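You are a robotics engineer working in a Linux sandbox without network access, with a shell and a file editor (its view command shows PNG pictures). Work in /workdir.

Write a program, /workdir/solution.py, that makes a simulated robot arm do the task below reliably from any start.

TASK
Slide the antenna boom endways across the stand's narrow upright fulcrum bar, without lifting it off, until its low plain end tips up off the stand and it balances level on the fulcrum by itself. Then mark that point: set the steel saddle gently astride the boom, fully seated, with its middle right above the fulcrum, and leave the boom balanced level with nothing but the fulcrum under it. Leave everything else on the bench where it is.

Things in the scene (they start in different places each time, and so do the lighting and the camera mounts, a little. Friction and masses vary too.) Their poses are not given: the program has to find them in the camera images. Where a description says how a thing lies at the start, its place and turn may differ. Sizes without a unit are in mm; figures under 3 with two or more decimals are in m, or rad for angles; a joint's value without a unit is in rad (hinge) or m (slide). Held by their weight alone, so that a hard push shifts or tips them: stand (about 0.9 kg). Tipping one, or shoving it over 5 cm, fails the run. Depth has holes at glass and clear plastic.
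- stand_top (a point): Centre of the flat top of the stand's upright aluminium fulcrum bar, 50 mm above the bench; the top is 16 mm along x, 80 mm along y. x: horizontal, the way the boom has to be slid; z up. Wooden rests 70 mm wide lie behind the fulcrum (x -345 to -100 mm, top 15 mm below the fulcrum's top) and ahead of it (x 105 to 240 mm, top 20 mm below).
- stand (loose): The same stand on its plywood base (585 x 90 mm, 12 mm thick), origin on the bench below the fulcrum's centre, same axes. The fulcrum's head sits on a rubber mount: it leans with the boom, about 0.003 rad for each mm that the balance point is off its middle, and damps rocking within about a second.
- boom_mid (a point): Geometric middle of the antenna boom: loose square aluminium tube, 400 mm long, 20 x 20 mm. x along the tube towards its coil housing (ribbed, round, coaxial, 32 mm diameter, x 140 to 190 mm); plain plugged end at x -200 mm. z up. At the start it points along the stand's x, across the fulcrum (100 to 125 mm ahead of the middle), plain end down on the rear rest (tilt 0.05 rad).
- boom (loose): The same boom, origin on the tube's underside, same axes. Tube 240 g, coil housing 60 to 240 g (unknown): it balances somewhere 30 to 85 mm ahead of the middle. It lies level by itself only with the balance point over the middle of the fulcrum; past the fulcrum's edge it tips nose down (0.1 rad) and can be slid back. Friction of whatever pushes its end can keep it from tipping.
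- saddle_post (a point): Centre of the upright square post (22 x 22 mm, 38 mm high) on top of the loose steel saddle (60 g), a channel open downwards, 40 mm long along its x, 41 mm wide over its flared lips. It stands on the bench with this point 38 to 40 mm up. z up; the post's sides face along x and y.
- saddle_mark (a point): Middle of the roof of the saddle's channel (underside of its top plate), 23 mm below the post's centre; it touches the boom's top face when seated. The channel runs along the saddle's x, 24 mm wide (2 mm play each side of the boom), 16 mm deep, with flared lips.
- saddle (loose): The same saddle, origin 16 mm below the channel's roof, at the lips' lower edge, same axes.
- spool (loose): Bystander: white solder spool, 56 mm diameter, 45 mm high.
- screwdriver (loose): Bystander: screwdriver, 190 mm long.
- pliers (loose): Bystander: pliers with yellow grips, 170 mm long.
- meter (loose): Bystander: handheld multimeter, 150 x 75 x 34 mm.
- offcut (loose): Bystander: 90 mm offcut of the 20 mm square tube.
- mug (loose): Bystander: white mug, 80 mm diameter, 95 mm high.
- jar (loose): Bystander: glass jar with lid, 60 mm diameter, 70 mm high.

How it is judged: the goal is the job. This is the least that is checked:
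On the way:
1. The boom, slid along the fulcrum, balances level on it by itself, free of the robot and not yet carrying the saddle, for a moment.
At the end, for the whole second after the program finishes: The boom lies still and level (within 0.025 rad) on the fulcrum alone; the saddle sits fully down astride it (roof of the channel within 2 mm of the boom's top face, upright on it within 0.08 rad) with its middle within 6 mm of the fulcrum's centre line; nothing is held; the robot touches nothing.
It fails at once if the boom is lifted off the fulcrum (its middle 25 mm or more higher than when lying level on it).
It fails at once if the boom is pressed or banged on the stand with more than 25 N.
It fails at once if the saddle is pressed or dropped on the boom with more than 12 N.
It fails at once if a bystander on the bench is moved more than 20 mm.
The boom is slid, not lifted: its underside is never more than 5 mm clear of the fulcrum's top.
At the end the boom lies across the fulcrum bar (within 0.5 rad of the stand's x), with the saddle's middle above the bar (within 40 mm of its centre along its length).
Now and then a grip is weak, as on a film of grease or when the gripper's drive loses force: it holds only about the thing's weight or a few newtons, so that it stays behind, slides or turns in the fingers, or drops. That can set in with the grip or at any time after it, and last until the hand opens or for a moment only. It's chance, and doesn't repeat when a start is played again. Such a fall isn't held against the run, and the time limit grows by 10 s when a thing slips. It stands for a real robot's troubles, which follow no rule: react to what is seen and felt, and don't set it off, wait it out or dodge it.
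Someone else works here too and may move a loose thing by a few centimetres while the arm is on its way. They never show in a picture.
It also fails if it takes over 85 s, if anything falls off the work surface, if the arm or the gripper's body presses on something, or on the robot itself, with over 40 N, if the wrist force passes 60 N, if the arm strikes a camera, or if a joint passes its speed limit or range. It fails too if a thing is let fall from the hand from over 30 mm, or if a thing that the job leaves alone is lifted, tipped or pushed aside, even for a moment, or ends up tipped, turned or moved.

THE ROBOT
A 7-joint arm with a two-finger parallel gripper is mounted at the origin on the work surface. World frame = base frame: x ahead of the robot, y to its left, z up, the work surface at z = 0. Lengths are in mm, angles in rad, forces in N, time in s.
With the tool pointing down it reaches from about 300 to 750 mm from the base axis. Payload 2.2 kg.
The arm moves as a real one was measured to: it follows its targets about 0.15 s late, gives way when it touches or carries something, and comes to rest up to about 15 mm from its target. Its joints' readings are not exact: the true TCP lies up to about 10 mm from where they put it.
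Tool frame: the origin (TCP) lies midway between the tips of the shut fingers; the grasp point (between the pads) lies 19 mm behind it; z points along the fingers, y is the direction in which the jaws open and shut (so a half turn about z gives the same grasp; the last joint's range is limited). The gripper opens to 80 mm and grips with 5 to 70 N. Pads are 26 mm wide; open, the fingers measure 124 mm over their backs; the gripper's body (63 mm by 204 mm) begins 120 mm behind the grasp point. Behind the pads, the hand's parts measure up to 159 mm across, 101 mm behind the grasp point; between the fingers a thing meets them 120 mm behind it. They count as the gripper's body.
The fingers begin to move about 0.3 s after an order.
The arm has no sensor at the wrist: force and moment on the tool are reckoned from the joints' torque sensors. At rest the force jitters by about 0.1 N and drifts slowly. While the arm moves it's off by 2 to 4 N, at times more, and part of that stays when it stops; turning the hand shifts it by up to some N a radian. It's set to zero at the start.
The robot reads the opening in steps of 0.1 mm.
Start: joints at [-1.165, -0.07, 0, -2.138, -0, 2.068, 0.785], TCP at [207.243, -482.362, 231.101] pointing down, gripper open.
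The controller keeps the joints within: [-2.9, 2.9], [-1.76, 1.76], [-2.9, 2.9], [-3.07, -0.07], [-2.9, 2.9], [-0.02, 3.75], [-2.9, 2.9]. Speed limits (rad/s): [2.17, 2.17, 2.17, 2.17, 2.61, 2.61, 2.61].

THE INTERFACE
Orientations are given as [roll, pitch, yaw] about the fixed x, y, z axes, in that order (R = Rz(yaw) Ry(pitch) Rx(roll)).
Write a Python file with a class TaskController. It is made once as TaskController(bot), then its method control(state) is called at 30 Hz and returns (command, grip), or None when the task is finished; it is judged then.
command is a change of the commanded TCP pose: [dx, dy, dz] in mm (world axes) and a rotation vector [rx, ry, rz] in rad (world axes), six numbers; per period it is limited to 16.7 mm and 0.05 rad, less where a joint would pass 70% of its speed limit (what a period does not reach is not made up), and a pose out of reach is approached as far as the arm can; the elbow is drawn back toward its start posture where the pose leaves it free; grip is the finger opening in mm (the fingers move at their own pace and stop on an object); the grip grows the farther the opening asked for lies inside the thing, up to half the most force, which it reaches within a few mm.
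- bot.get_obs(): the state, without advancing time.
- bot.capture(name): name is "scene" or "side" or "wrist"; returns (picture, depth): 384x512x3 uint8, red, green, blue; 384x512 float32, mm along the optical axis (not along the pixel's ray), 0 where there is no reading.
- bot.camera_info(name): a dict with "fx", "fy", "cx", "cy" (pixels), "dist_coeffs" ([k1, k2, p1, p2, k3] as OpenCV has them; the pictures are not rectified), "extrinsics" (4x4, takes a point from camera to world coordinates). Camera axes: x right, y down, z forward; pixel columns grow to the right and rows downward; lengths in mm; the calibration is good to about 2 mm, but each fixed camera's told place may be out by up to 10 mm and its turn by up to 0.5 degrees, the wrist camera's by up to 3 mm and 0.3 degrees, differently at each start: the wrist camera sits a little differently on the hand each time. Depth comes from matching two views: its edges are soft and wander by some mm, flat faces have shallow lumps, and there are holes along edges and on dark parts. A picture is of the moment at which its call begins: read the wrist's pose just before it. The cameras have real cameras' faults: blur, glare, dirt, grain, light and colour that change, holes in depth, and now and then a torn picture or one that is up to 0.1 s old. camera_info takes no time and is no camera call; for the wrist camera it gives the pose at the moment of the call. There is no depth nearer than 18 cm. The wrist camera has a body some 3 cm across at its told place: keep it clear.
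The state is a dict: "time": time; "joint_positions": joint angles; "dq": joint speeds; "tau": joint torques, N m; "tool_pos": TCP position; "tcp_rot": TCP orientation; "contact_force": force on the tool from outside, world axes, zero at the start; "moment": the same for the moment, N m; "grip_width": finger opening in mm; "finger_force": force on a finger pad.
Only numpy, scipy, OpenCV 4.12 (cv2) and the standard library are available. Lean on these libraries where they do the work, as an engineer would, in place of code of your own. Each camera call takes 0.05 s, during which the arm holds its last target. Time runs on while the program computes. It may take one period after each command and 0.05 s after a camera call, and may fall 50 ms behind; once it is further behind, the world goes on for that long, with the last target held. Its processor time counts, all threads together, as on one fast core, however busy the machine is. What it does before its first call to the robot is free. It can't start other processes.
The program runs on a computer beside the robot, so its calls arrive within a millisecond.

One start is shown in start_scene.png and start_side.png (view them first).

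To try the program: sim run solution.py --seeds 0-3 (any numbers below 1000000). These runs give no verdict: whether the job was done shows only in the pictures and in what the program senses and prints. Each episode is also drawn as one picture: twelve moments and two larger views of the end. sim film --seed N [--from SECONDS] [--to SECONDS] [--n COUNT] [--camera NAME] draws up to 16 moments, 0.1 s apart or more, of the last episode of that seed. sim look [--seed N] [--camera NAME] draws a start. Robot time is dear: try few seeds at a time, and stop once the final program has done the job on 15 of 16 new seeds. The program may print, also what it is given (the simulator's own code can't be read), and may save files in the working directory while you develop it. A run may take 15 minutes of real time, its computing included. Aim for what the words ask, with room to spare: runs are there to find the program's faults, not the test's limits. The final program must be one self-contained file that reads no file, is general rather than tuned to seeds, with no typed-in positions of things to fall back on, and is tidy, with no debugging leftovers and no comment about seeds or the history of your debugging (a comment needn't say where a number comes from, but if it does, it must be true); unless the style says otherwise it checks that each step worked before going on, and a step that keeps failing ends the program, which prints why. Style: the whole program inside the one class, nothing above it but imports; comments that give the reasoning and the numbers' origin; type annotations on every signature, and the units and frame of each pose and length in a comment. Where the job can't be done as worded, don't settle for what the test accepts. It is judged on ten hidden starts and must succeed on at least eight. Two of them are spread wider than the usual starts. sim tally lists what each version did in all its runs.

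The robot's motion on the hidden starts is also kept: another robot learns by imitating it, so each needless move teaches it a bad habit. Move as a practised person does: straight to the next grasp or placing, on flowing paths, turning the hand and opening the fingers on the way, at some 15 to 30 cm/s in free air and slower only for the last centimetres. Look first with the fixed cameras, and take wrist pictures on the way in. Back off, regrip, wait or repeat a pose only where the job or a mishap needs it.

View /workdir/start_scene.png

View /workdir/start_side.png

```bash
cd /workdir; ls -la; sim --help; sim run --help; sim look --help; sim film --help; nproc; python3 -c "import cv2,scipy,numpy;print(cv2.__version__,scipy.__version__,numpy.__version__)"; python3 -c "import matplotlib"
```

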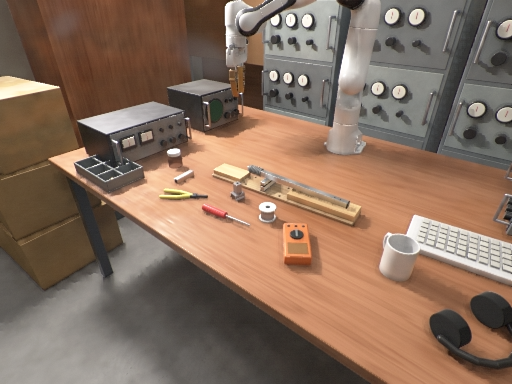

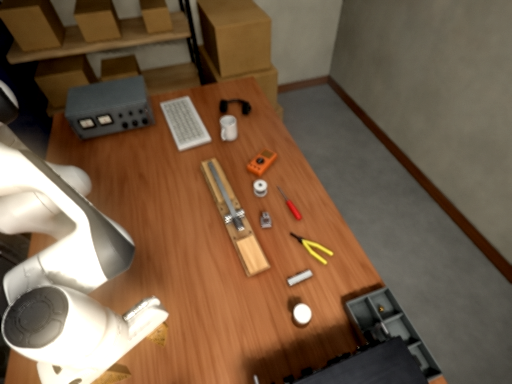

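```text
total 532
drwxr-xr-x  3 agent agent   4096 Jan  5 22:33 .
drwxr-xr-x 23 root  root    4096 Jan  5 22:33 ..
drwxr-xr-x  2 agent agent   4096 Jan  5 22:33 pics
-rw-r--r--  1 agent agent 284776 Jan  1  1970 start_scene.png
-rw-r--r--  1 agent agent 245115 Jan  1  1970 start_side.png
usage: sim [-h] {run,look,film,tally} ...

positional arguments:
  {run,look,film,tally}

options:
  -h, --help            show this help message and exit
usage: sim run [-h] [--seeds SEEDS] [--film] program

positional arguments:
  program

options:
  -h, --help     show this help message and exit
  --seeds SEEDS
  --film
usage: sim look [-h] [--seed SEED] [--camera CAMERA]

options:
  -h, --help       show this help message and exit
  --seed SEED
  --camera CAMERA
usage: sim film [-h] [--seed SEED] [--from START] [--to STOP] [--n N]
                [--camera CAMERA]

options:
  -h, --help       show this help message and exit
  --seed SEED
  --from START
  --to STOP
  --n N
  --camera CAMERA
4
4.12.0 1.16.1 2.3.5
Traceback (most recent call last):
  File "<string>", line 1, in <module>
    import matplotlib
ModuleNotFoundError: No module named 'matplotlib'
```

```bash
cd /workdir; mkdir -p data; cat > dump.py <<'E'
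import numpy as np, pickle, time, os
class TaskController:
    def __init__(s,bot):
        s.bot=bot
    def control(s,st):
        d={'st':st}
        for n in ['scene','side','wrist']:
            d[n]=[s.bot.camera_info(n)]+[s.bot.capture(n) for _ in range(3)]
        k=len([f for f in os.listdir('data') if f.startswith('start')])
        pickle.dump(d,open(f'data/start{k}.pkl','wb'))
        if k==0:
            print(st)
            for n in ['scene','side','wrist']: print(n,d[n][0])
        print(k)
        return None
E
sim run dump.py --seeds 0; ls data pics; sim tally
```

```text
seed 0: ran (1.75 s)
  peaks (forces smoothed over 0.04 s; joint_speed as a share of its limit): {'wrist_N': 0.05, 'joint_speed': 0.0}
  printed:
    {'time': 0.0, 'joint_positions': array([-1.16501375e+00, -6.68115345e-02,  2.58652522e-05, -2.13773760e+00,
           -1.01554414e-07,  2.06797782e+00,  7.85025474e-01]), 'dq': array([-0.0012913 ,  0.00028643, -0.00111468,  0.00080324,  0.00062161,
            0.00168088,  0.00011289]), 'tau': array([-5.67055631e-02, -2.86179746e+01, -4.45317526e-02,  2.31154312e+01,
            5.59670270e-01,  2.47351395e+00, -1.51452122e-02]), 'tool_pos': array([ 207.18172667, -482.20333114,  229.49705359]), 'tcp_rot': array([ 3.14159076e+00,  2.94823913e-03, -1.16501337e+00]), 'contact_force': array([0., 0., 0.]), 'moment': array([-0.00146942, -0.00095048, -0.00221025]), 'finger_force': 0.0, 'grip_width': 80.514}
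    scene {'fx': 313.168, 'fy': 312.81600000000003, 'cx': 257.476, 'cy': 193.404, 'dist_coeffs': array([-0.05175,  0.06278,  0.00049,  0.00097, -0.02126]), 'extrinsics': array([[-6.40764595e-01,  4.26152451e-01, -6.38603807e-01,
             1.31715413e+03],
           [ 7.67652927e-01,  3.67973481e-01, -5.24694674e-01,
             5.76897383e+02],
           [ 1.13893447e-02, -8.26431852e-01, -5.62921555e-01,
             6.43778220e+02],
           [ 0.00000000e+00,  0.00000000e+00,  0.00000000e+00,
             1.00000000e+00]])}
    side {'fx': 278.6346666666667, 'fy': 278.6346666666667, 'cx': 263.21200000000005, 'cy': 191.12133333333335, 'dist_coeffs': array([0., 0., 0., 0., 0.]), 'extrinsics': array([[ 9.55228414e-01, -2.26143898e-01,  1.90781588e-01,
             4.49402913e+02],
           [-2.95866209e-01, -7.33083512e-01,  6.12414688e-01,
            -6.80149839e+02],
           [ 1.36499191e-03, -6.41441736e-01, -7.67170539e-01,
             9.32327319e+02],
           [ 0.00000000e+00,  0.00000000e+00,  0.00000000e+00,
             1.00000000e+00]])}
    wrist {'fx': 272.88000000000005, 'fy': 270.40000000000003, 'cx': 255.5, 'cy': 191.5, 'dist_coeffs': array([-0.18284,  0.02   ,  0.     ,  0.     ,  0.     ]), 'extrinsics': array([[-9.18672130e-01, -3.83264657e-01, -9.56541731e-02,
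             2.32024106e+02],
           [-3.95019688e-01,  8.90726606e-01,  2.24867873e-01,
            -5.51114061e+02],
           [-9.82191288e-04,  2.44365129e-01, -9.69682793e-01,
             4.13804815e+02],
           [ 0.00000000e+00,  0.00000000e+00,  0.00000000e+00,
             1.00000000e+00]])}
    0
1 run
data:
start0.pkl

pics:
version 1, dump.py: 1 runs, on seeds 0; peak wrist force 0 N, highest fall 0 mm, largest shift of a thing to be left alone 0 mm
The program as it stands hasn't run.
```

```bash
cd /workdir; sim run dump.py --seeds 1-11 | grep -v peaks; ls data pics; cat > v.py <<'E'
import pickle,cv2,numpy as np
for n in ['scene','side']:
    ims=[pickle.load(open(f'data/start{k}.pkl','rb'))[n][1][0][...,::-1] for k in range(12)]
    cv2.imwrite(f'pics/all_{n}.png',np.vstack([np.hstack(ims[i*4:i*4+4]) for i in range(3)]))
E
python3 v.py
```

```text
seed 1: ran (1.75 s)
  printed:
    3
seed 2: ran (1.75 s)
  printed:
    1
seed 3: ran (1.75 s)
  printed:
    2
seed 4: ran (1.75 s)
  printed:
    4
seed 5: ran (1.75 s)
  printed:
    6
seed 6: ran (1.75 s)
  printed:
    5
seed 7: ran (1.75 s)
  printed:
    7
seed 8: ran (1.75 s)
  printed:
    8
seed 9: ran (1.75 s)
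  printed:
    10
seed 10: ran (1.75 s)
  printed:
    9
seed 11: ran (1.75 s)
  printed:
    11
11 run
data:
start0.pkl
start1.pkl
start10.pkl
start11.pkl
start2.pkl
start3.pkl
start4.pkl
start5.pkl
start6.pkl
start7.pkl
start8.pkl
start9.pkl

pics:
```

View /workdir/pics/all_scene.png

View /workdir/pics/all_side.png

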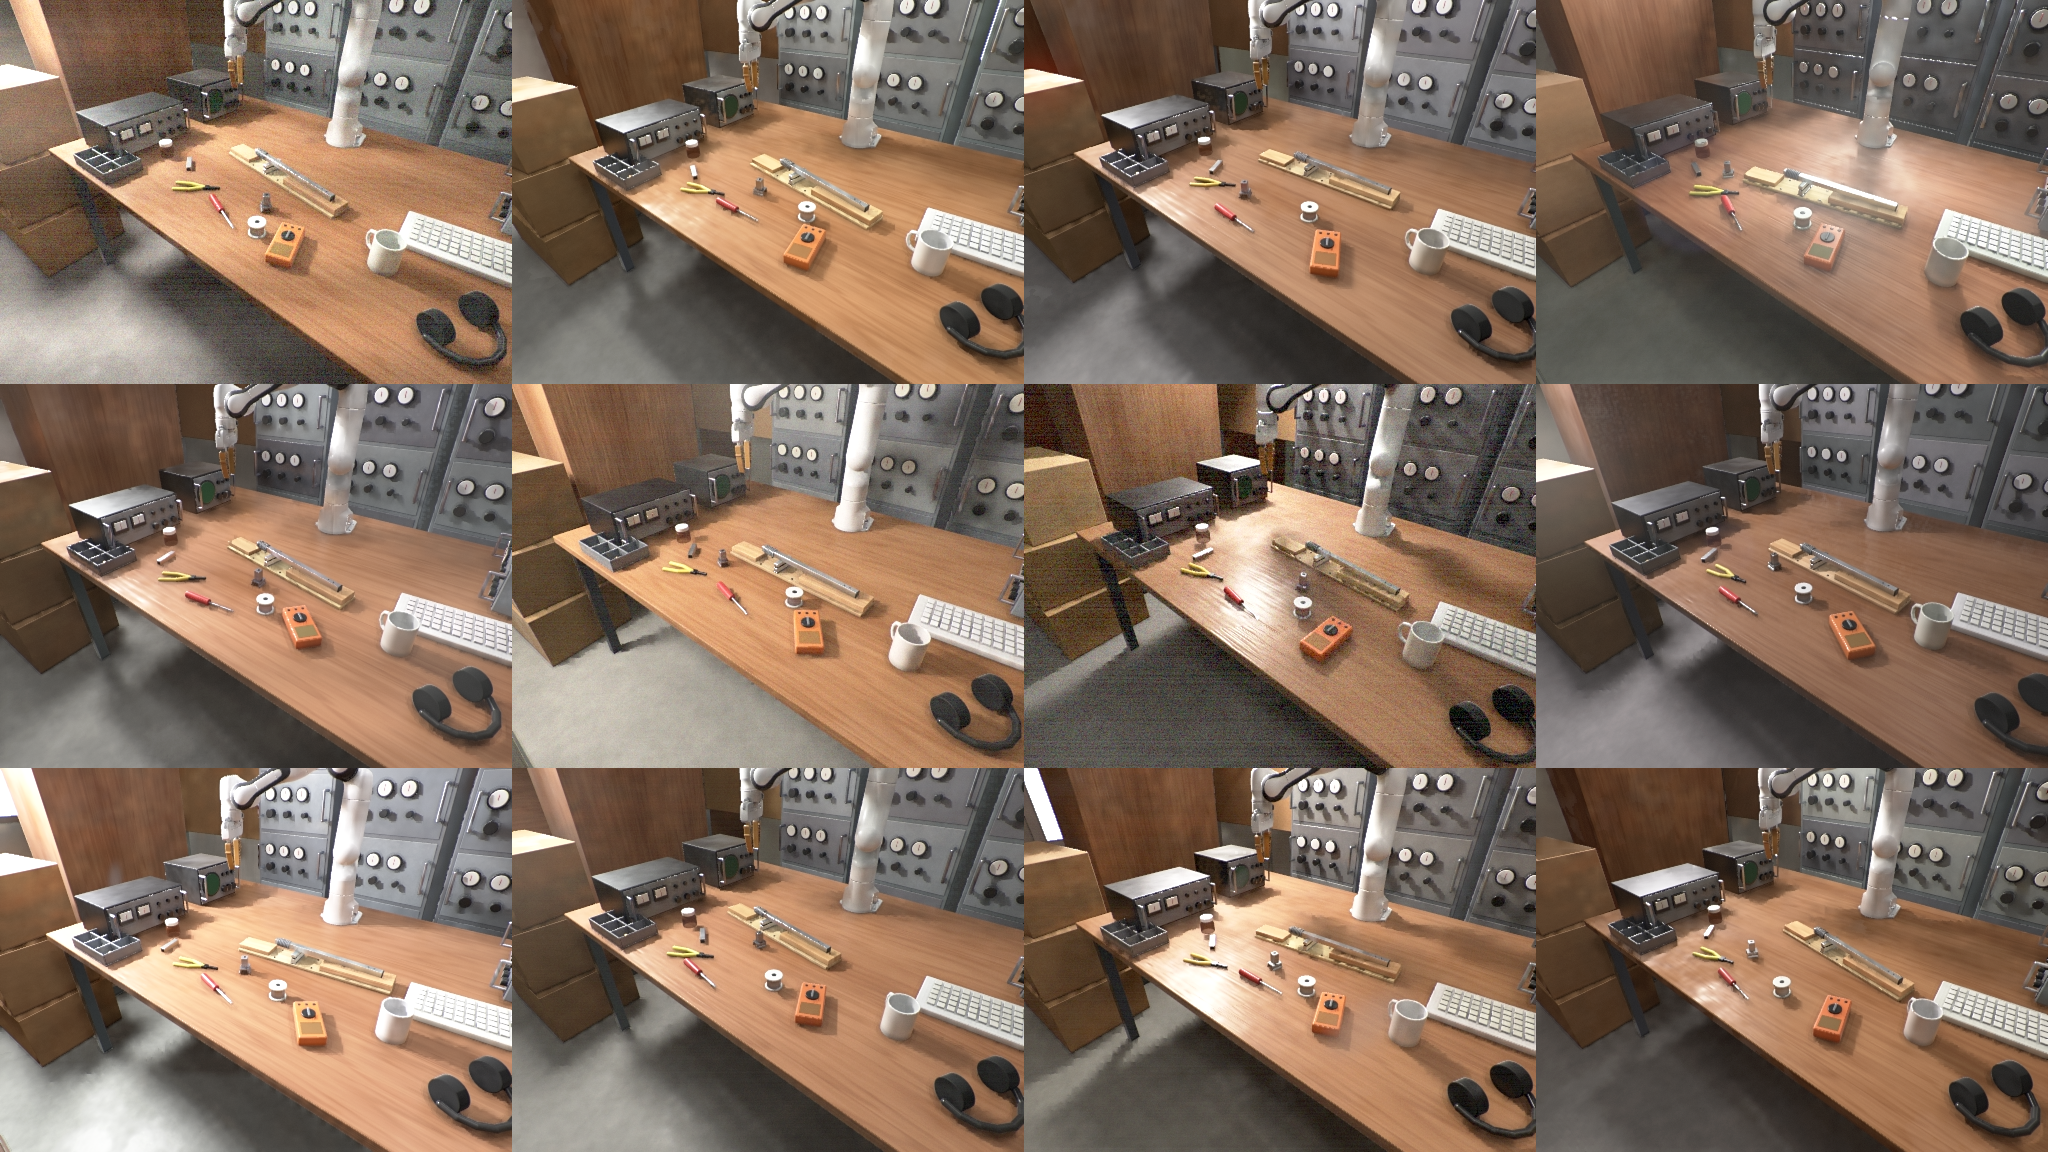

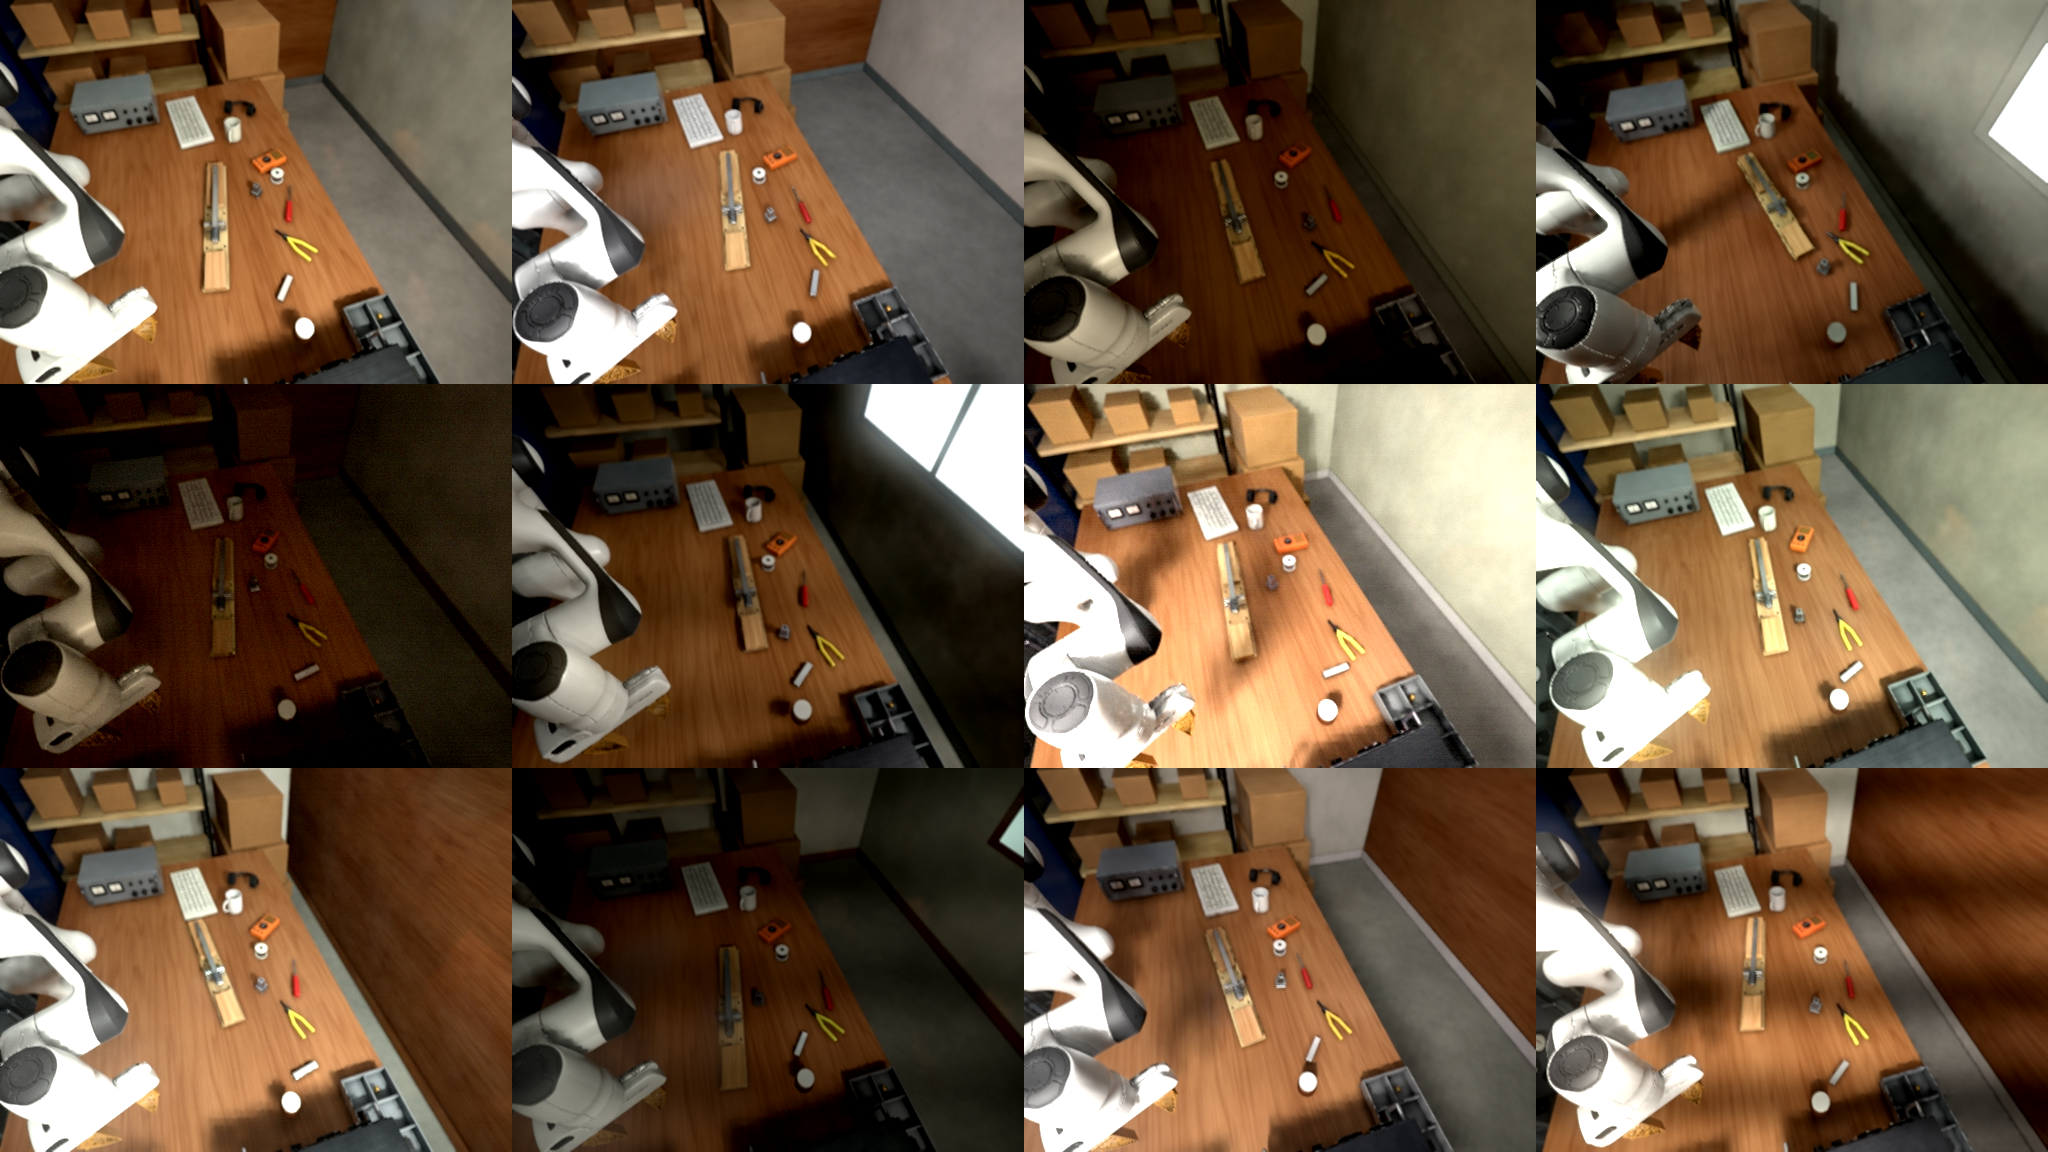

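```bash
cd /workdir; cat > u.py <<'E'
import pickle,cv2,numpy as np
def cloud(info,d):
    K=np.array([[info['fx'],0,info['cx']],[0,info['fy'],info['cy']],[0,0,1]])
    u,v=np.meshgrid(np.arange(512.),np.arange(384.))
    r=cv2.undistortPointsIter(np.stack([u,v],-1).reshape(-1,1,2),K,np.array(info['dist_coeffs']),None,None,(3,30,1e-6)).reshape(384,512,2)
    p=np.dstack([r*d[...,None],d]); T=info['extrinsics']
    return p@T[:3,:3].T+T[:3,3]
def col(z,lo,hi):
    c=cv2.applyColorMap(np.uint8(np.clip((np.nan_to_num(z)-lo)/(hi-lo),0,1)*255),cv2.COLORMAP_TURBO); c[np.isnan(z)]=0; return c
def hmap(P,x0,x1,y0,y1,res):
    H=np.full((int((x1-x0)/res),int((y1-y0)/res)),np.nan)
    P=P[np.argsort(P[:,2])]
    i=np.floor((P[:,0]-x0)/res).astype(int);j=np.floor((P[:,1]-y0)/res).astype(int)
    m=(i>=0)&(j>=0)&(i<H.shape[0])&(j<H.shape[1])
    H[i[m],j[m]]=P[m,2];return H
E
cat > v.py <<'E'
from u import *
rows=[]
for k in [0,3,4]:
    D=pickle.load(open(f'data/start{k}.pkl','rb')); r=[]
    for n in ['scene','side']:
        d=D[n][1][1];P=cloud(D[n][0],d)[d>0];P=P[P[:,2]<130]
        r.append(cv2.resize(col(hmap(P,250,850,-500,500,4),-15,85),None,fx=4,fy=4,interpolation=0))
        print(np.nanstd((D[n][1][1]-D[n][2][1])[180:220,240:280]))
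    rows.append(np.hstack(r))
cv2.imwrite('pics/h.png',np.vstack(rows))
D=pickle.load(open(f'data/start0.pkl','rb'))
d=D['wrist'][1][1].copy();d[d==0]=np.nan
cv2.imwrite('pics/w.png',np.hstack([D['wrist'][1][0][...,::-1],col(d,150,600)]))
E
python3 v.py
```

View /workdir/pics/h.png

View /workdir/pics/w.png

```text
152.38086
143.51158
140.55342
128.30443
162.10356
217.10272
```

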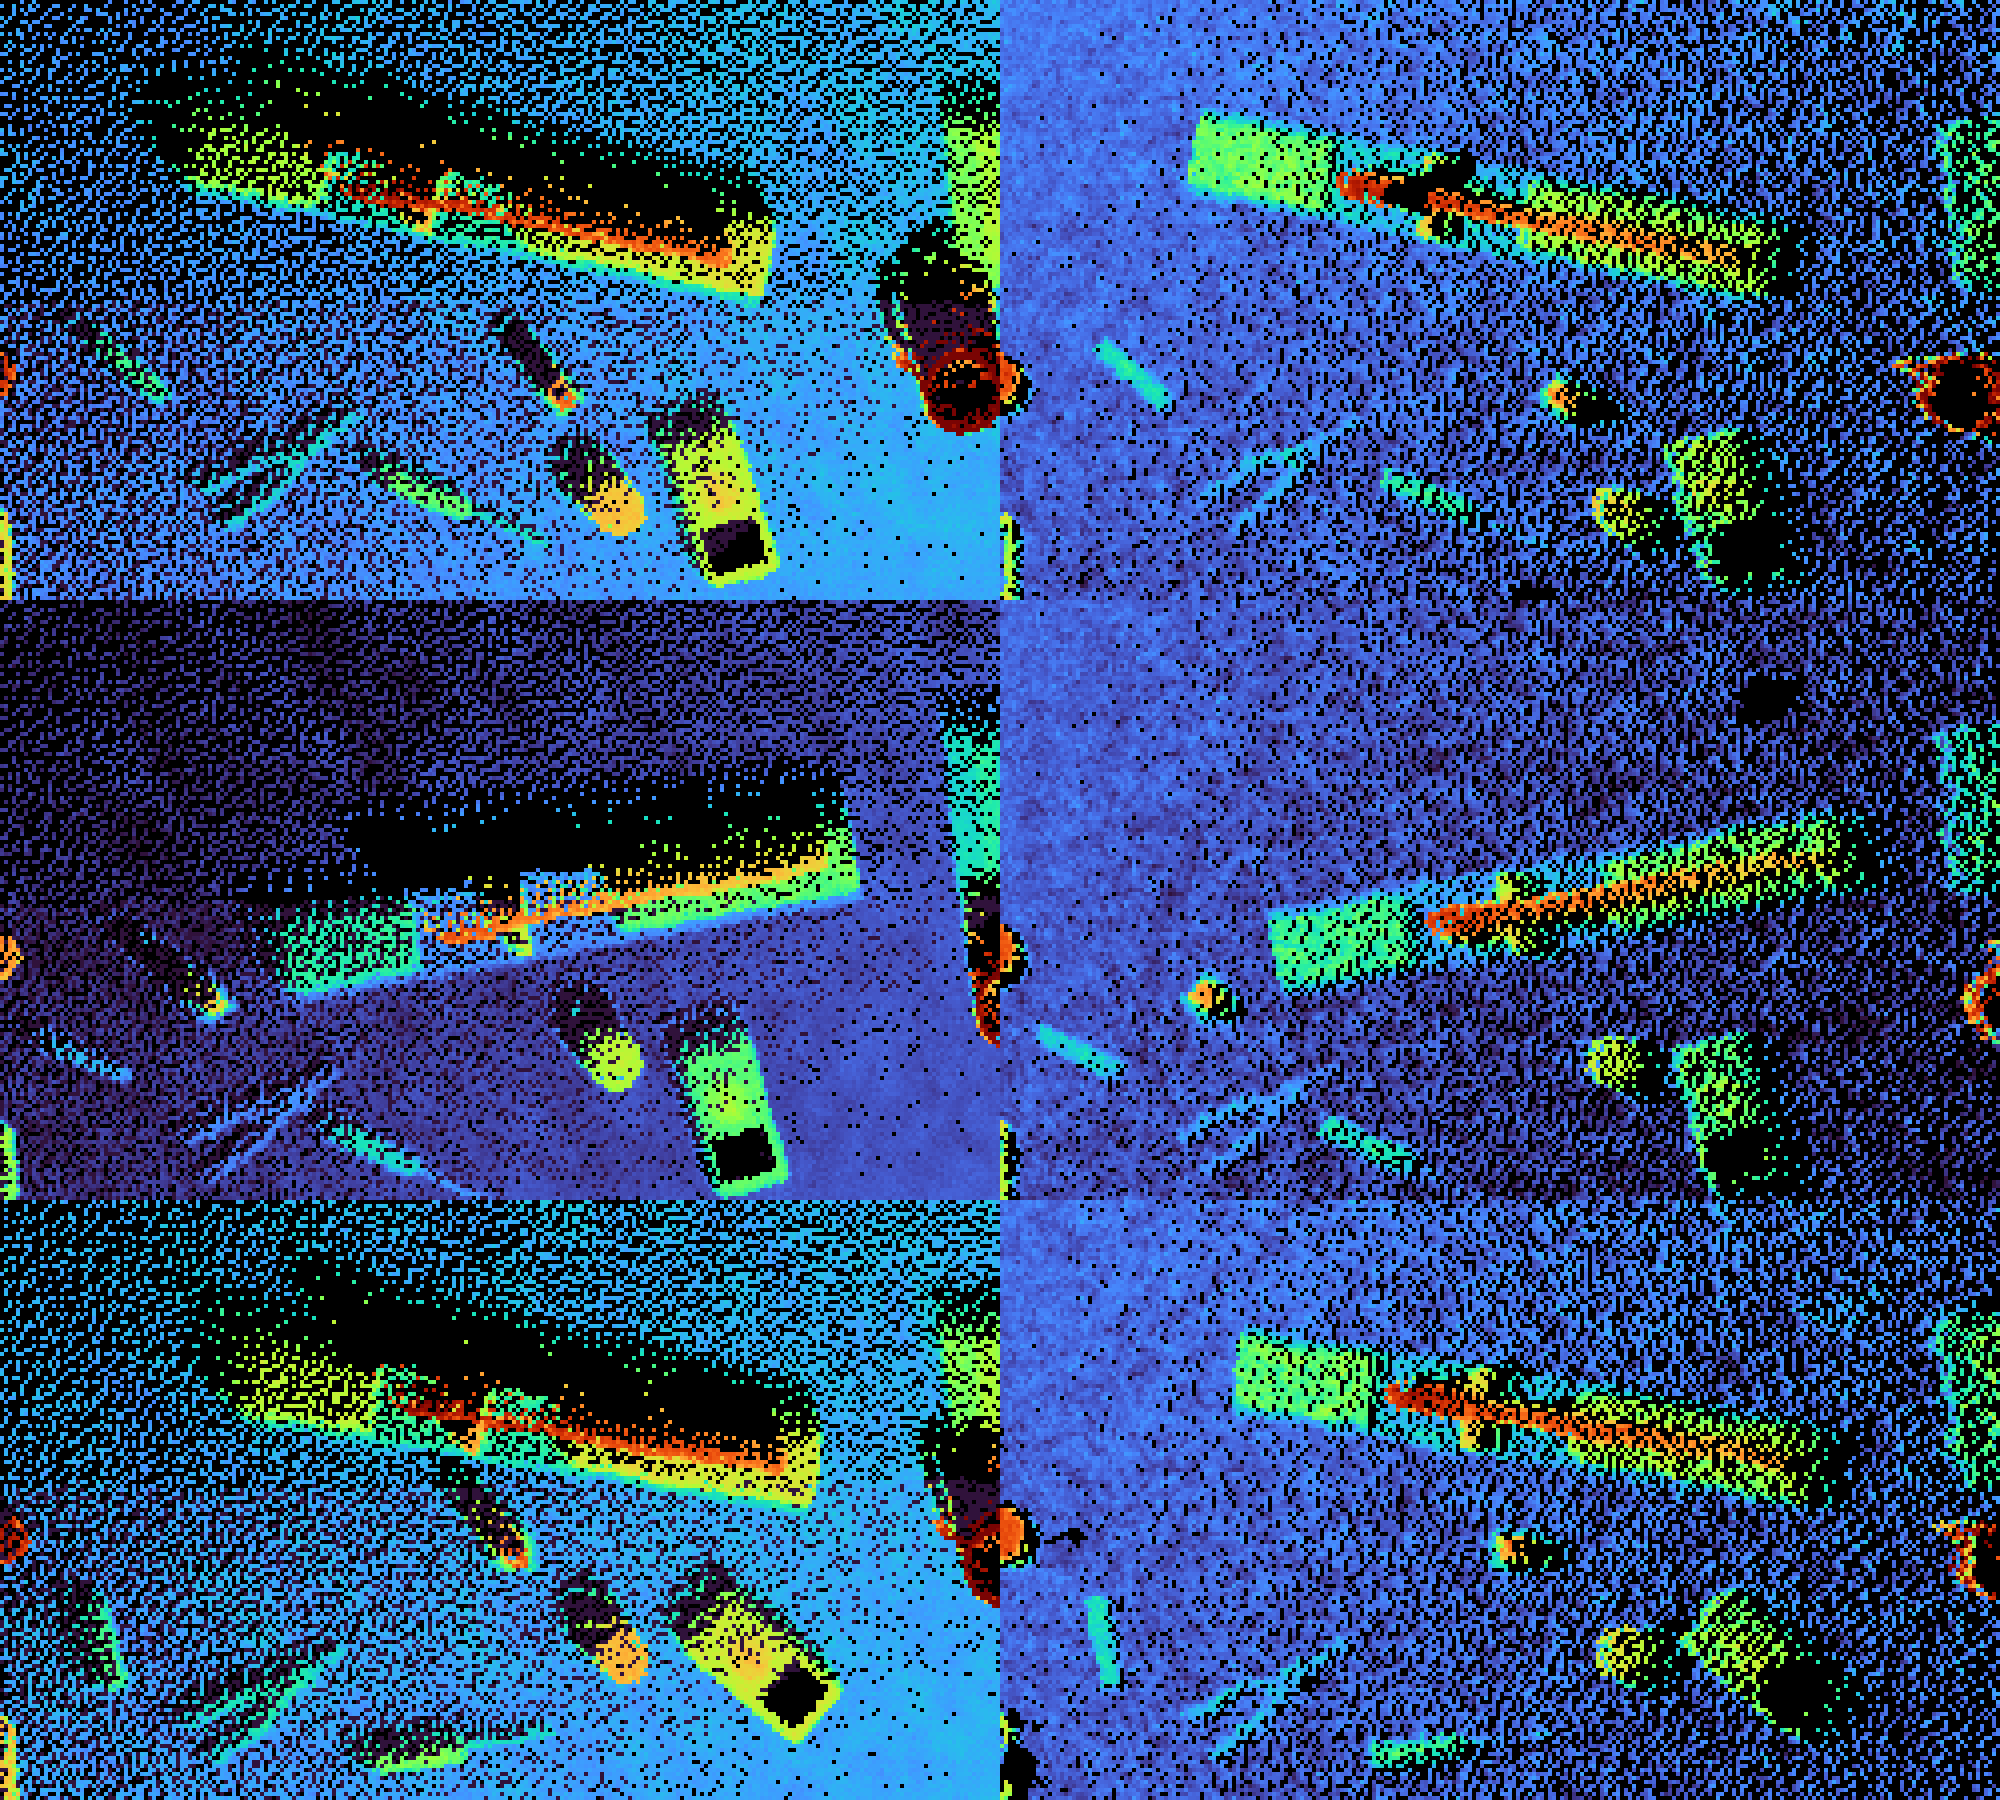

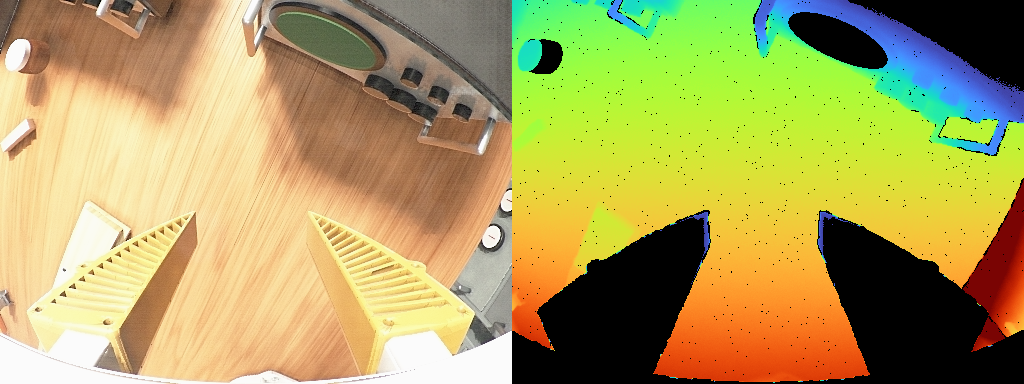

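```bash
cd /workdir; cat > coarse.py <<'E'
from u import *
import time
from scipy import ndimage as ndi
def level(P):
    Q=P[::7]; Q=Q[np.abs(Q[:,2])<30]
    A=np.c_[Q[:,:2],np.ones(len(Q))]; c=np.array([0,0,np.median(Q[:,2])])
    for t in (12,6,4,3):
        m=np.abs(Q[:,2]-A@c)<t; c=np.linalg.lstsq(A[m],Q[m,2],rcond=None)[0]
    P=P.copy();P[:,2]-=P[:,:2]@c[:2]+c[2]; return P,c
def pts(D,n):
    d=D[n][1][1];P=cloud(D[n][0],d)[d>0]
    P=P[(P[:,0]>200)&(P[:,0]<850)&(np.abs(P[:,1])<550)&(P[:,2]<150)&(P[:,2]>-40)]
    return level(P)
def stand(P):
    H=hmap(P,200,850,-550,550,5)
    m=cv2.morphologyEx(np.uint8(np.nan_to_num(H)>20),cv2.MORPH_CLOSE,np.ones((3,3)))
    n,l=cv2.connectedComponents(m);best=None
    for i in range(1,n):
        p=np.argwhere(l==i)*5.+[202.5,-547.5]
        c,(a,b),t=cv2.minAreaRect(p.astype('f4'));t=np.radians(t)
        if a<b:a,b,t=b,a,t+np.pi/2
        if best is None or abs(a-585)<best[0]:best=abs(a-585),c,t,a,b
    _,c,t,a,b=best
    if np.sin(t)>0:t-=np.pi
    return np.array(c)+52.5*np.array([np.cos(t),np.sin(t)]),t,a,b
if __name__=='__main__':
  for k in range(12):
    D=pickle.load(open(f'data/start{k}.pkl','rb'))
    for n in ['scene','side']:
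        P,c=pts(D,n);print(k,n,c.round(4),stand(P))
E
python3 coarse.py
```

```text
0 scene [-5.9000e-03  6.0000e-03  9.0815e+00] (array([434.71956346, -74.96745153]), np.float64(-1.7650373098511885), 603.0324096679688, 96.67176818847656)
0 side [-0.0067  0.0042  2.1006] (array([468.95422008,  38.60925856]), np.float64(-1.732995220879791), 375.7300720214844, 79.12939453125)
1 scene [ 2.0000e-04  8.3000e-03 -9.4121e+00] (array([477.1086497 ,  -0.63792084]), np.float64(-1.7390030459829007), 596.8334350585938, 91.05499267578125)
1 side [ 0.0077  0.0034 -3.1624] (array([497.01560319,   3.99634856]), np.float64(-1.730709429716176), 602.6947021484375, 85.50780487060547)
2 scene [ 2.4000e-03 -2.9000e-03 -5.3573e+00] (array([415.54881918,  45.42529116]), np.float64(-1.5253730476071523), 431.145751953125, 107.61614990234375)
2 side [ 2.3000e-03 -7.1000e-03 -6.7216e+00] (array([432.32604512,  59.87104322]), np.float64(-1.535097218304116), 440.25506591796875, 85.83814239501953)
3 scene [ 1.3000e-03  4.4000e-03 -9.0498e+00] (array([558.18067983,  11.59646464]), np.float64(-1.3734007628483786), 593.2514038085938, 102.96097564697266)
3 side [-3.0000e-03 -1.9000e-03 -4.6146e+00] (array([549.95680192,  96.05910582]), np.float64(-1.38159730689337), 444.5819091796875, 91.00606536865234)
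4 scene [-4.1000e-03  9.0000e-04  9.8755e+00] (array([458.89559723, -28.51633301]), np.float64(-1.7249044043300759), 601.4276733398438, 95.16928100585938)
4 side [-0.0038  0.0048  0.1295] (array([458.06065048, -21.68755033]), np.float64(-1.738438722147913), 600.0831298828125, 83.04991912841797)
5 scene [ 3.9000e-03  8.0000e-04 -1.9227e+00] (array([532.5, -10. ]), np.float64(-1.5707963267948966), 590.0, 100.0)
5 side [ 7.9000e-03 -3.0000e-04 -1.9282e+00] (array([532.17931041,   2.49092853]), np.float64(-1.5964317822899448), 597.1113891601562, 90.09857940673828)
6 scene [-3.6000e-03 -3.4000e-03  6.6601e+00] (array([430.68382619,   4.20283383]), np.float64(-1.6252877984912257), 594.5707397460938, 99.8515625)
6 side [0.0028 0.0048 1.6553] (array([427.81512547,  17.48308719]), np.float64(-1.6466001445887484), 602.8208618164062, 81.4111099243164)
7 scene [-5.1000e-03  2.6000e-03  5.1375e+00] (array([484.13542797,  -6.95439486]), np.float64(-1.679066874595959), 595.7302856445312, 91.09387969970703)
7 side [7.0000e-04 1.0000e-03 2.2075e+00] (array([489.13249912,  -1.17512134]), np.float64(-1.6704649974330574), 601.4999389648438, 83.58311462402344)
8 scene [ 0.0057 -0.0061 -5.0318] (array([465.49430314,  54.54898533]), np.float64(-1.4536875878960802), 593.8456420898438, 96.39402770996094)
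8 side [-0.0024 -0.0036 -1.1132] (array([461.65132342,  52.63818158]), np.float64(-1.4601391039591756), 602.4039916992188, 86.68875122070312)
9 scene [ 4.5000e-03  3.3000e-03 -4.6842e+00] (array([ 447.24657181, -161.93275915]), np.float64(-1.701199740625335), 589.78564453125, 89.88602447509766)
9 side [-4.0000e-03  5.6000e-03  6.4025e+00] (array([ 444.30263779, -157.55604019]), np.float64(-1.7078625701985497), 593.5186767578125, 82.83642578125)
10 scene [ 3.1000e-03  6.2000e-03 -7.3821e+00] (array([436.021367 , -20.5188983]), np.float64(-1.45591971636373), 595.2811889648438, 93.03658294677734)
10 side [-0.0027  0.0073 -2.1112] (array([436.24763863,  -9.47701846]), np.float64(-1.4670039842353433), 600.0864868164062, 85.57862854003906)
11 scene [-3.8000e-03 -1.7000e-03  4.7304e+00] (array([439.39964993,  25.1793994 ]), np.float64(-1.744841627198736), 598.07861328125, 87.55802154541016)
11 side [1.1000e-03 1.9000e-03 5.3436e+00] (array([455.09346013, 114.36674823]), np.float64(-1.7640078649318183), 423.4922790527344, 85.23182678222656)
```

```bash
cd /workdir; cat > coarse2.py <<'E'
from coarse import *
RES=5.
def grid(P,o=(0,-650),n=(260,260)):
    ij=np.floor((P[:,:2]-o)/RES).astype(int)
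    H=np.full(n,-99,'f4');np.maximum.at(H,(ij[:,0],ij[:,1]),P[:,2].astype('f4'))
    return H
def stand2(Ps):
    H=np.maximum(*[grid(P) for P in Ps])
    H=np.clip(cv2.morphologyEx(H,cv2.MORPH_CLOSE,np.ones((3,3))),0,150)
    x,y=np.meshgrid(np.arange(-360,256,RES),np.arange(-65,66,RES),indexing='ij')
    T=np.zeros(x.shape,'f4')
    for x0,x1,w,z in [(-345,240,45,12),(-345,-100,35,35),(105,240,35,30),(-8,8,40,50),(-312,88,12,65)]:
        T[(x>=x0)&(x<=x1)&(abs(y)<=w)]=z
    out=[]
    for t in np.arange(0,np.pi,.04):
        R=np.array([[np.cos(t),-np.sin(t)],[np.sin(t),np.cos(t)]]);c=np.array([130,130.])
        M=np.c_[R,c-R@c]
        G=cv2.warpAffine(H.T.copy(),M,(260,260),flags=cv2.WARP_INVERSE_MAP|1)
        for s in (1,-1):
            v,_,l,_=cv2.minMaxLoc(cv2.matchTemplate(G,T[::s].T.copy(),cv2.TM_SQDIFF))
            p=np.array(l)+[(360 if s>0 else 255)/RES,65/RES]
            out.append((np.sqrt(v/T.size),(M@[*p,1]+.5)*RES+[0,-650],t if s>0 else t-np.pi))
    out.sort(key=lambda a:a[0]);return out[0],[o[0] for o in out if abs(o[2]-out[0][2])>1][0]
def saddle2(P,st):
    H=grid(P)
    m=cv2.dilate(np.uint8(H>38),np.ones((3,3)))
    n,l=cv2.connectedComponents(m);res=[]
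    ij=np.floor((P[:,:2]-(0,-650))/RES).astype(int);L=l[ij[:,0],ij[:,1]]*(P[:,2]>38)
    for i in range(1,n):
        q=P[L==i]
        if len(q)<6:continue
        c=np.median(q[:,:2],0);r=np.percentile(np.hypot(*(q[:,:2]-c).T),85)
        if r<35:res.append((c.round(),len(q),round(r),round(np.percentile(q[:,2],85))))
    return res
if __name__=='__main__':
  for k in range(12):
    D=pickle.load(open(f'data/start{k}.pkl','rb'))
    Ps=[pts(D,n)[0] for n in ['scene','side']];t=time.process_time();st=stand2(Ps);print(k,st,time.process_time()-t)
    for P in Ps:print('   ',saddle2(P,st))
E
python3 coarse2.py
```

```text
0 ((np.float64(11.583649205357686), array([446.56816558, -73.60571315]), np.float64(-1.741592653589793)), np.float64(14.129439279773718)) 0.16978266400000008
    [(array([ 628., -501.]), 75, 28, 70), (array([651.,  65.]), 47, 18, 57), (array([746., 219.]), 74, 16, 42), (array([763., 119.]), 168, 25, 46)]
    [(array([ 437., -138.]), 112, 23, 77), (array([ 626., -512.]), 289, 25, 72), (array([646.,  57.]), 37, 14, 60), (array([760., 114.]), 66, 24, 49)]
1 ((np.float64(13.82731062484278), array([4.89729029e+02, 1.31250964e-01]), np.float64(-1.741592653589793)), np.float64(16.07614237446181)) 0.16423289600000013
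    [(array([ 581., -503.]), 72, 35, 70), (array([627., -62.]), 45, 14, 56), (array([645., 154.]), 140, 25, 47), (array([753., 231.]), 124, 23, 43)]
    [(array([ 587., -515.]), 289, 25, 72), (array([635., -69.]), 37, 12, 56), (array([652., 152.]), 81, 24, 48)]
2 ((np.float64(11.293335491487777), array([433.32379539, -28.91323498]), np.float64(-1.541592653589793)), np.float64(15.5573643661613)) 0.168055246
    [(array([ 581., -497.]), 76, 31, 71), (array([666., 127.]), 137, 23, 46), (array([ 705., -123.]), 48, 20, 58), (array([765., 257.]), 103, 18, 42)]
    [(array([ 233., -387.]), 7, 10, 94), (array([ 572., -506.]), 313, 25, 72), (array([664., 122.]), 83, 25, 47), (array([ 703., -130.]), 37, 13, 59), (array([765., 242.]), 33, 29, 42)]
3 ((np.float64(12.160107108839414), array([564.31496207,  11.06732662]), np.float64(-1.381592653589793)), np.float64(15.588006985122243)) 0.16616509599999985
    [(array([554., 538.]), 7, 20, 47), (array([ 654., -283.]), 39, 17, 57), (array([715., 118.]), 172, 25, 46), (array([754., 229.]), 96, 18, 42)]
    [(array([ 597., -513.]), 290, 24, 72), (array([ 644., -298.]), 55, 12, 62), (array([710., 111.]), 80, 24, 48)]
4 ((np.float64(10.19295985986889), array([459.99377138, -25.18306236]), np.float64(-1.741592653589793)), np.float64(13.83937770094244)) 0.15961880799999983
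    [(array([609.,  19.]), 53, 19, 58), (array([710., 126.]), 137, 23, 46), (array([712., 252.]), 95, 18, 43)]
    [(array([ 582., -503.]), 258, 24, 72), (array([597.,   6.]), 41, 15, 59), (array([702., 116.]), 78, 24, 47), (array([709., 243.]), 43, 32, 43), (array([ 769., -519.]), 54, 27, 48), (array([ 845., -510.]), 26, 26, 45)]
5 ((np.float64(11.460378605341875), array([531.89316545,  -6.38771397]), np.float64(-1.621592653589793)), np.float64(14.385906334856655)) 0.15973003800000019
    [(array([529., 328.]), 9, 17, 39), (array([569., 510.]), 6, 11, 48), (array([ 639., -210.]), 38, 19, 57), (array([663., 138.]), 139, 23, 46), (array([745., 244.]), 100, 18, 43)]
    [(array([ 602., -488.]), 278, 24, 72), (array([ 630., -211.]), 48, 13, 60), (array([658., 136.]), 84, 25, 48), (array([737., 244.]), 51, 28, 43)]
6 ((np.float64(11.901615303559879), array([432.04613983,   7.50954471]), np.float64(-1.6615926535897931)), np.float64(15.81587889083644)) 0.16806278600000013
    [(array([610.,  54.]), 57, 19, 56), (array([ 622., -484.]), 68, 31, 69), (array([714., 132.]), 157, 23, 46), (array([749., 258.]), 122, 19, 42)]
    [(array([ 222., -383.]), 13, 33, 71), (array([ 604., -495.]), 249, 24, 72), (array([592.,  50.]), 34, 14, 58), (array([703., 132.]), 76, 23, 48)]
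7 ((np.float64(11.283952482708314), array([490.89227426,  -7.8895612 ]), np.float64(-1.6615926535897931)), np.float64(14.93449706247119)) 0.16520433599999995
    [(array([ 590., -132.]), 46, 21, 55), (array([ 606., -465.]), 82, 29, 70), (array([680.,  72.]), 136, 24, 45), (array([735., 265.]), 106, 18, 42)]
    [(array([ 604., -479.]), 260, 24, 72), (array([ 586., -142.]), 37, 14, 57), (array([675.,  64.]), 83, 23, 48), (array([717., 257.]), 26, 19, 43)]
8 ((np.float64(13.840748109973232), array([466.48808471,  47.49519274]), np.float64(-1.4615926535897932)), np.float64(16.163082039867245)) 0.16276997699999995
    [(array([ 608., -497.]), 81, 33, 70), (array([647., -52.]), 51, 20, 58), (array([696., 125.]), 144, 24, 45), (array([746., 267.]), 95, 17, 43)]
    [(array([ 593., -520.]), 277, 25, 72), (array([631., -71.]), 39, 14, 59), (array([683., 108.]), 86, 26, 48), (array([739., 250.]), 32, 19, 46)]
9 ((np.float64(10.900409246644136), array([ 444.29970092, -161.74870004]), np.float64(-1.7015926535897932)), np.float64(14.796274334090104)) 0.16874499700000012
    [(array([ 416., -254.]), 6, 18, 68), (array([ 573., -102.]), 36, 15, 56), (array([ 645., -434.]), 79, 33, 68), (array([726.,  97.]), 144, 24, 46), (array([719., 230.]), 82, 18, 43), (array([ 847., -536.]), 6, 13, 41)]
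    [(array([ 566., -105.]), 43, 15, 58), (array([ 634., -443.]), 250, 25, 73), (array([719.,  91.]), 87, 25, 49), (array([ 846., -535.]), 20, 27, 42)]
10 ((np.float64(12.120339452131137), array([438.23577777, -15.96193572]), np.float64(-1.4615926535897932)), np.float64(15.443428288430018)) 0.15786683899999998
    [(array([ 605., -439.]), 86, 33, 71), (array([629., -32.]), 58, 20, 58), (array([672., 140.]), 133, 23, 45), (array([711., 251.]), 78, 17, 42), (array([ 845., -533.]), 9, 13, 40)]
    [(array([ 599., -444.]), 251, 25, 72), (array([623., -36.]), 41, 15, 59), (array([666., 140.]), 73, 24, 47)]
11 ((np.float64(11.069843840467206), array([444.70572099,  33.26585136]), np.float64(-1.741592653589793)), np.float64(14.7412925111215)) 0.16664592600000017
    [(array([ 569., -501.]), 72, 30, 70), (array([ 656., -168.]), 38, 20, 57), (array([733., 256.]), 112, 18, 43), (array([747.,  65.]), 151, 24, 47)]
    [(array([ 405., -103.]), 10, 11, 42), (array([459., 262.]), 6, 7, 44), (array([ 567., -509.]), 273, 25, 72), (array([ 654., -173.]), 43, 15, 58), (array([745.,  59.]), 59, 22, 48)]
```

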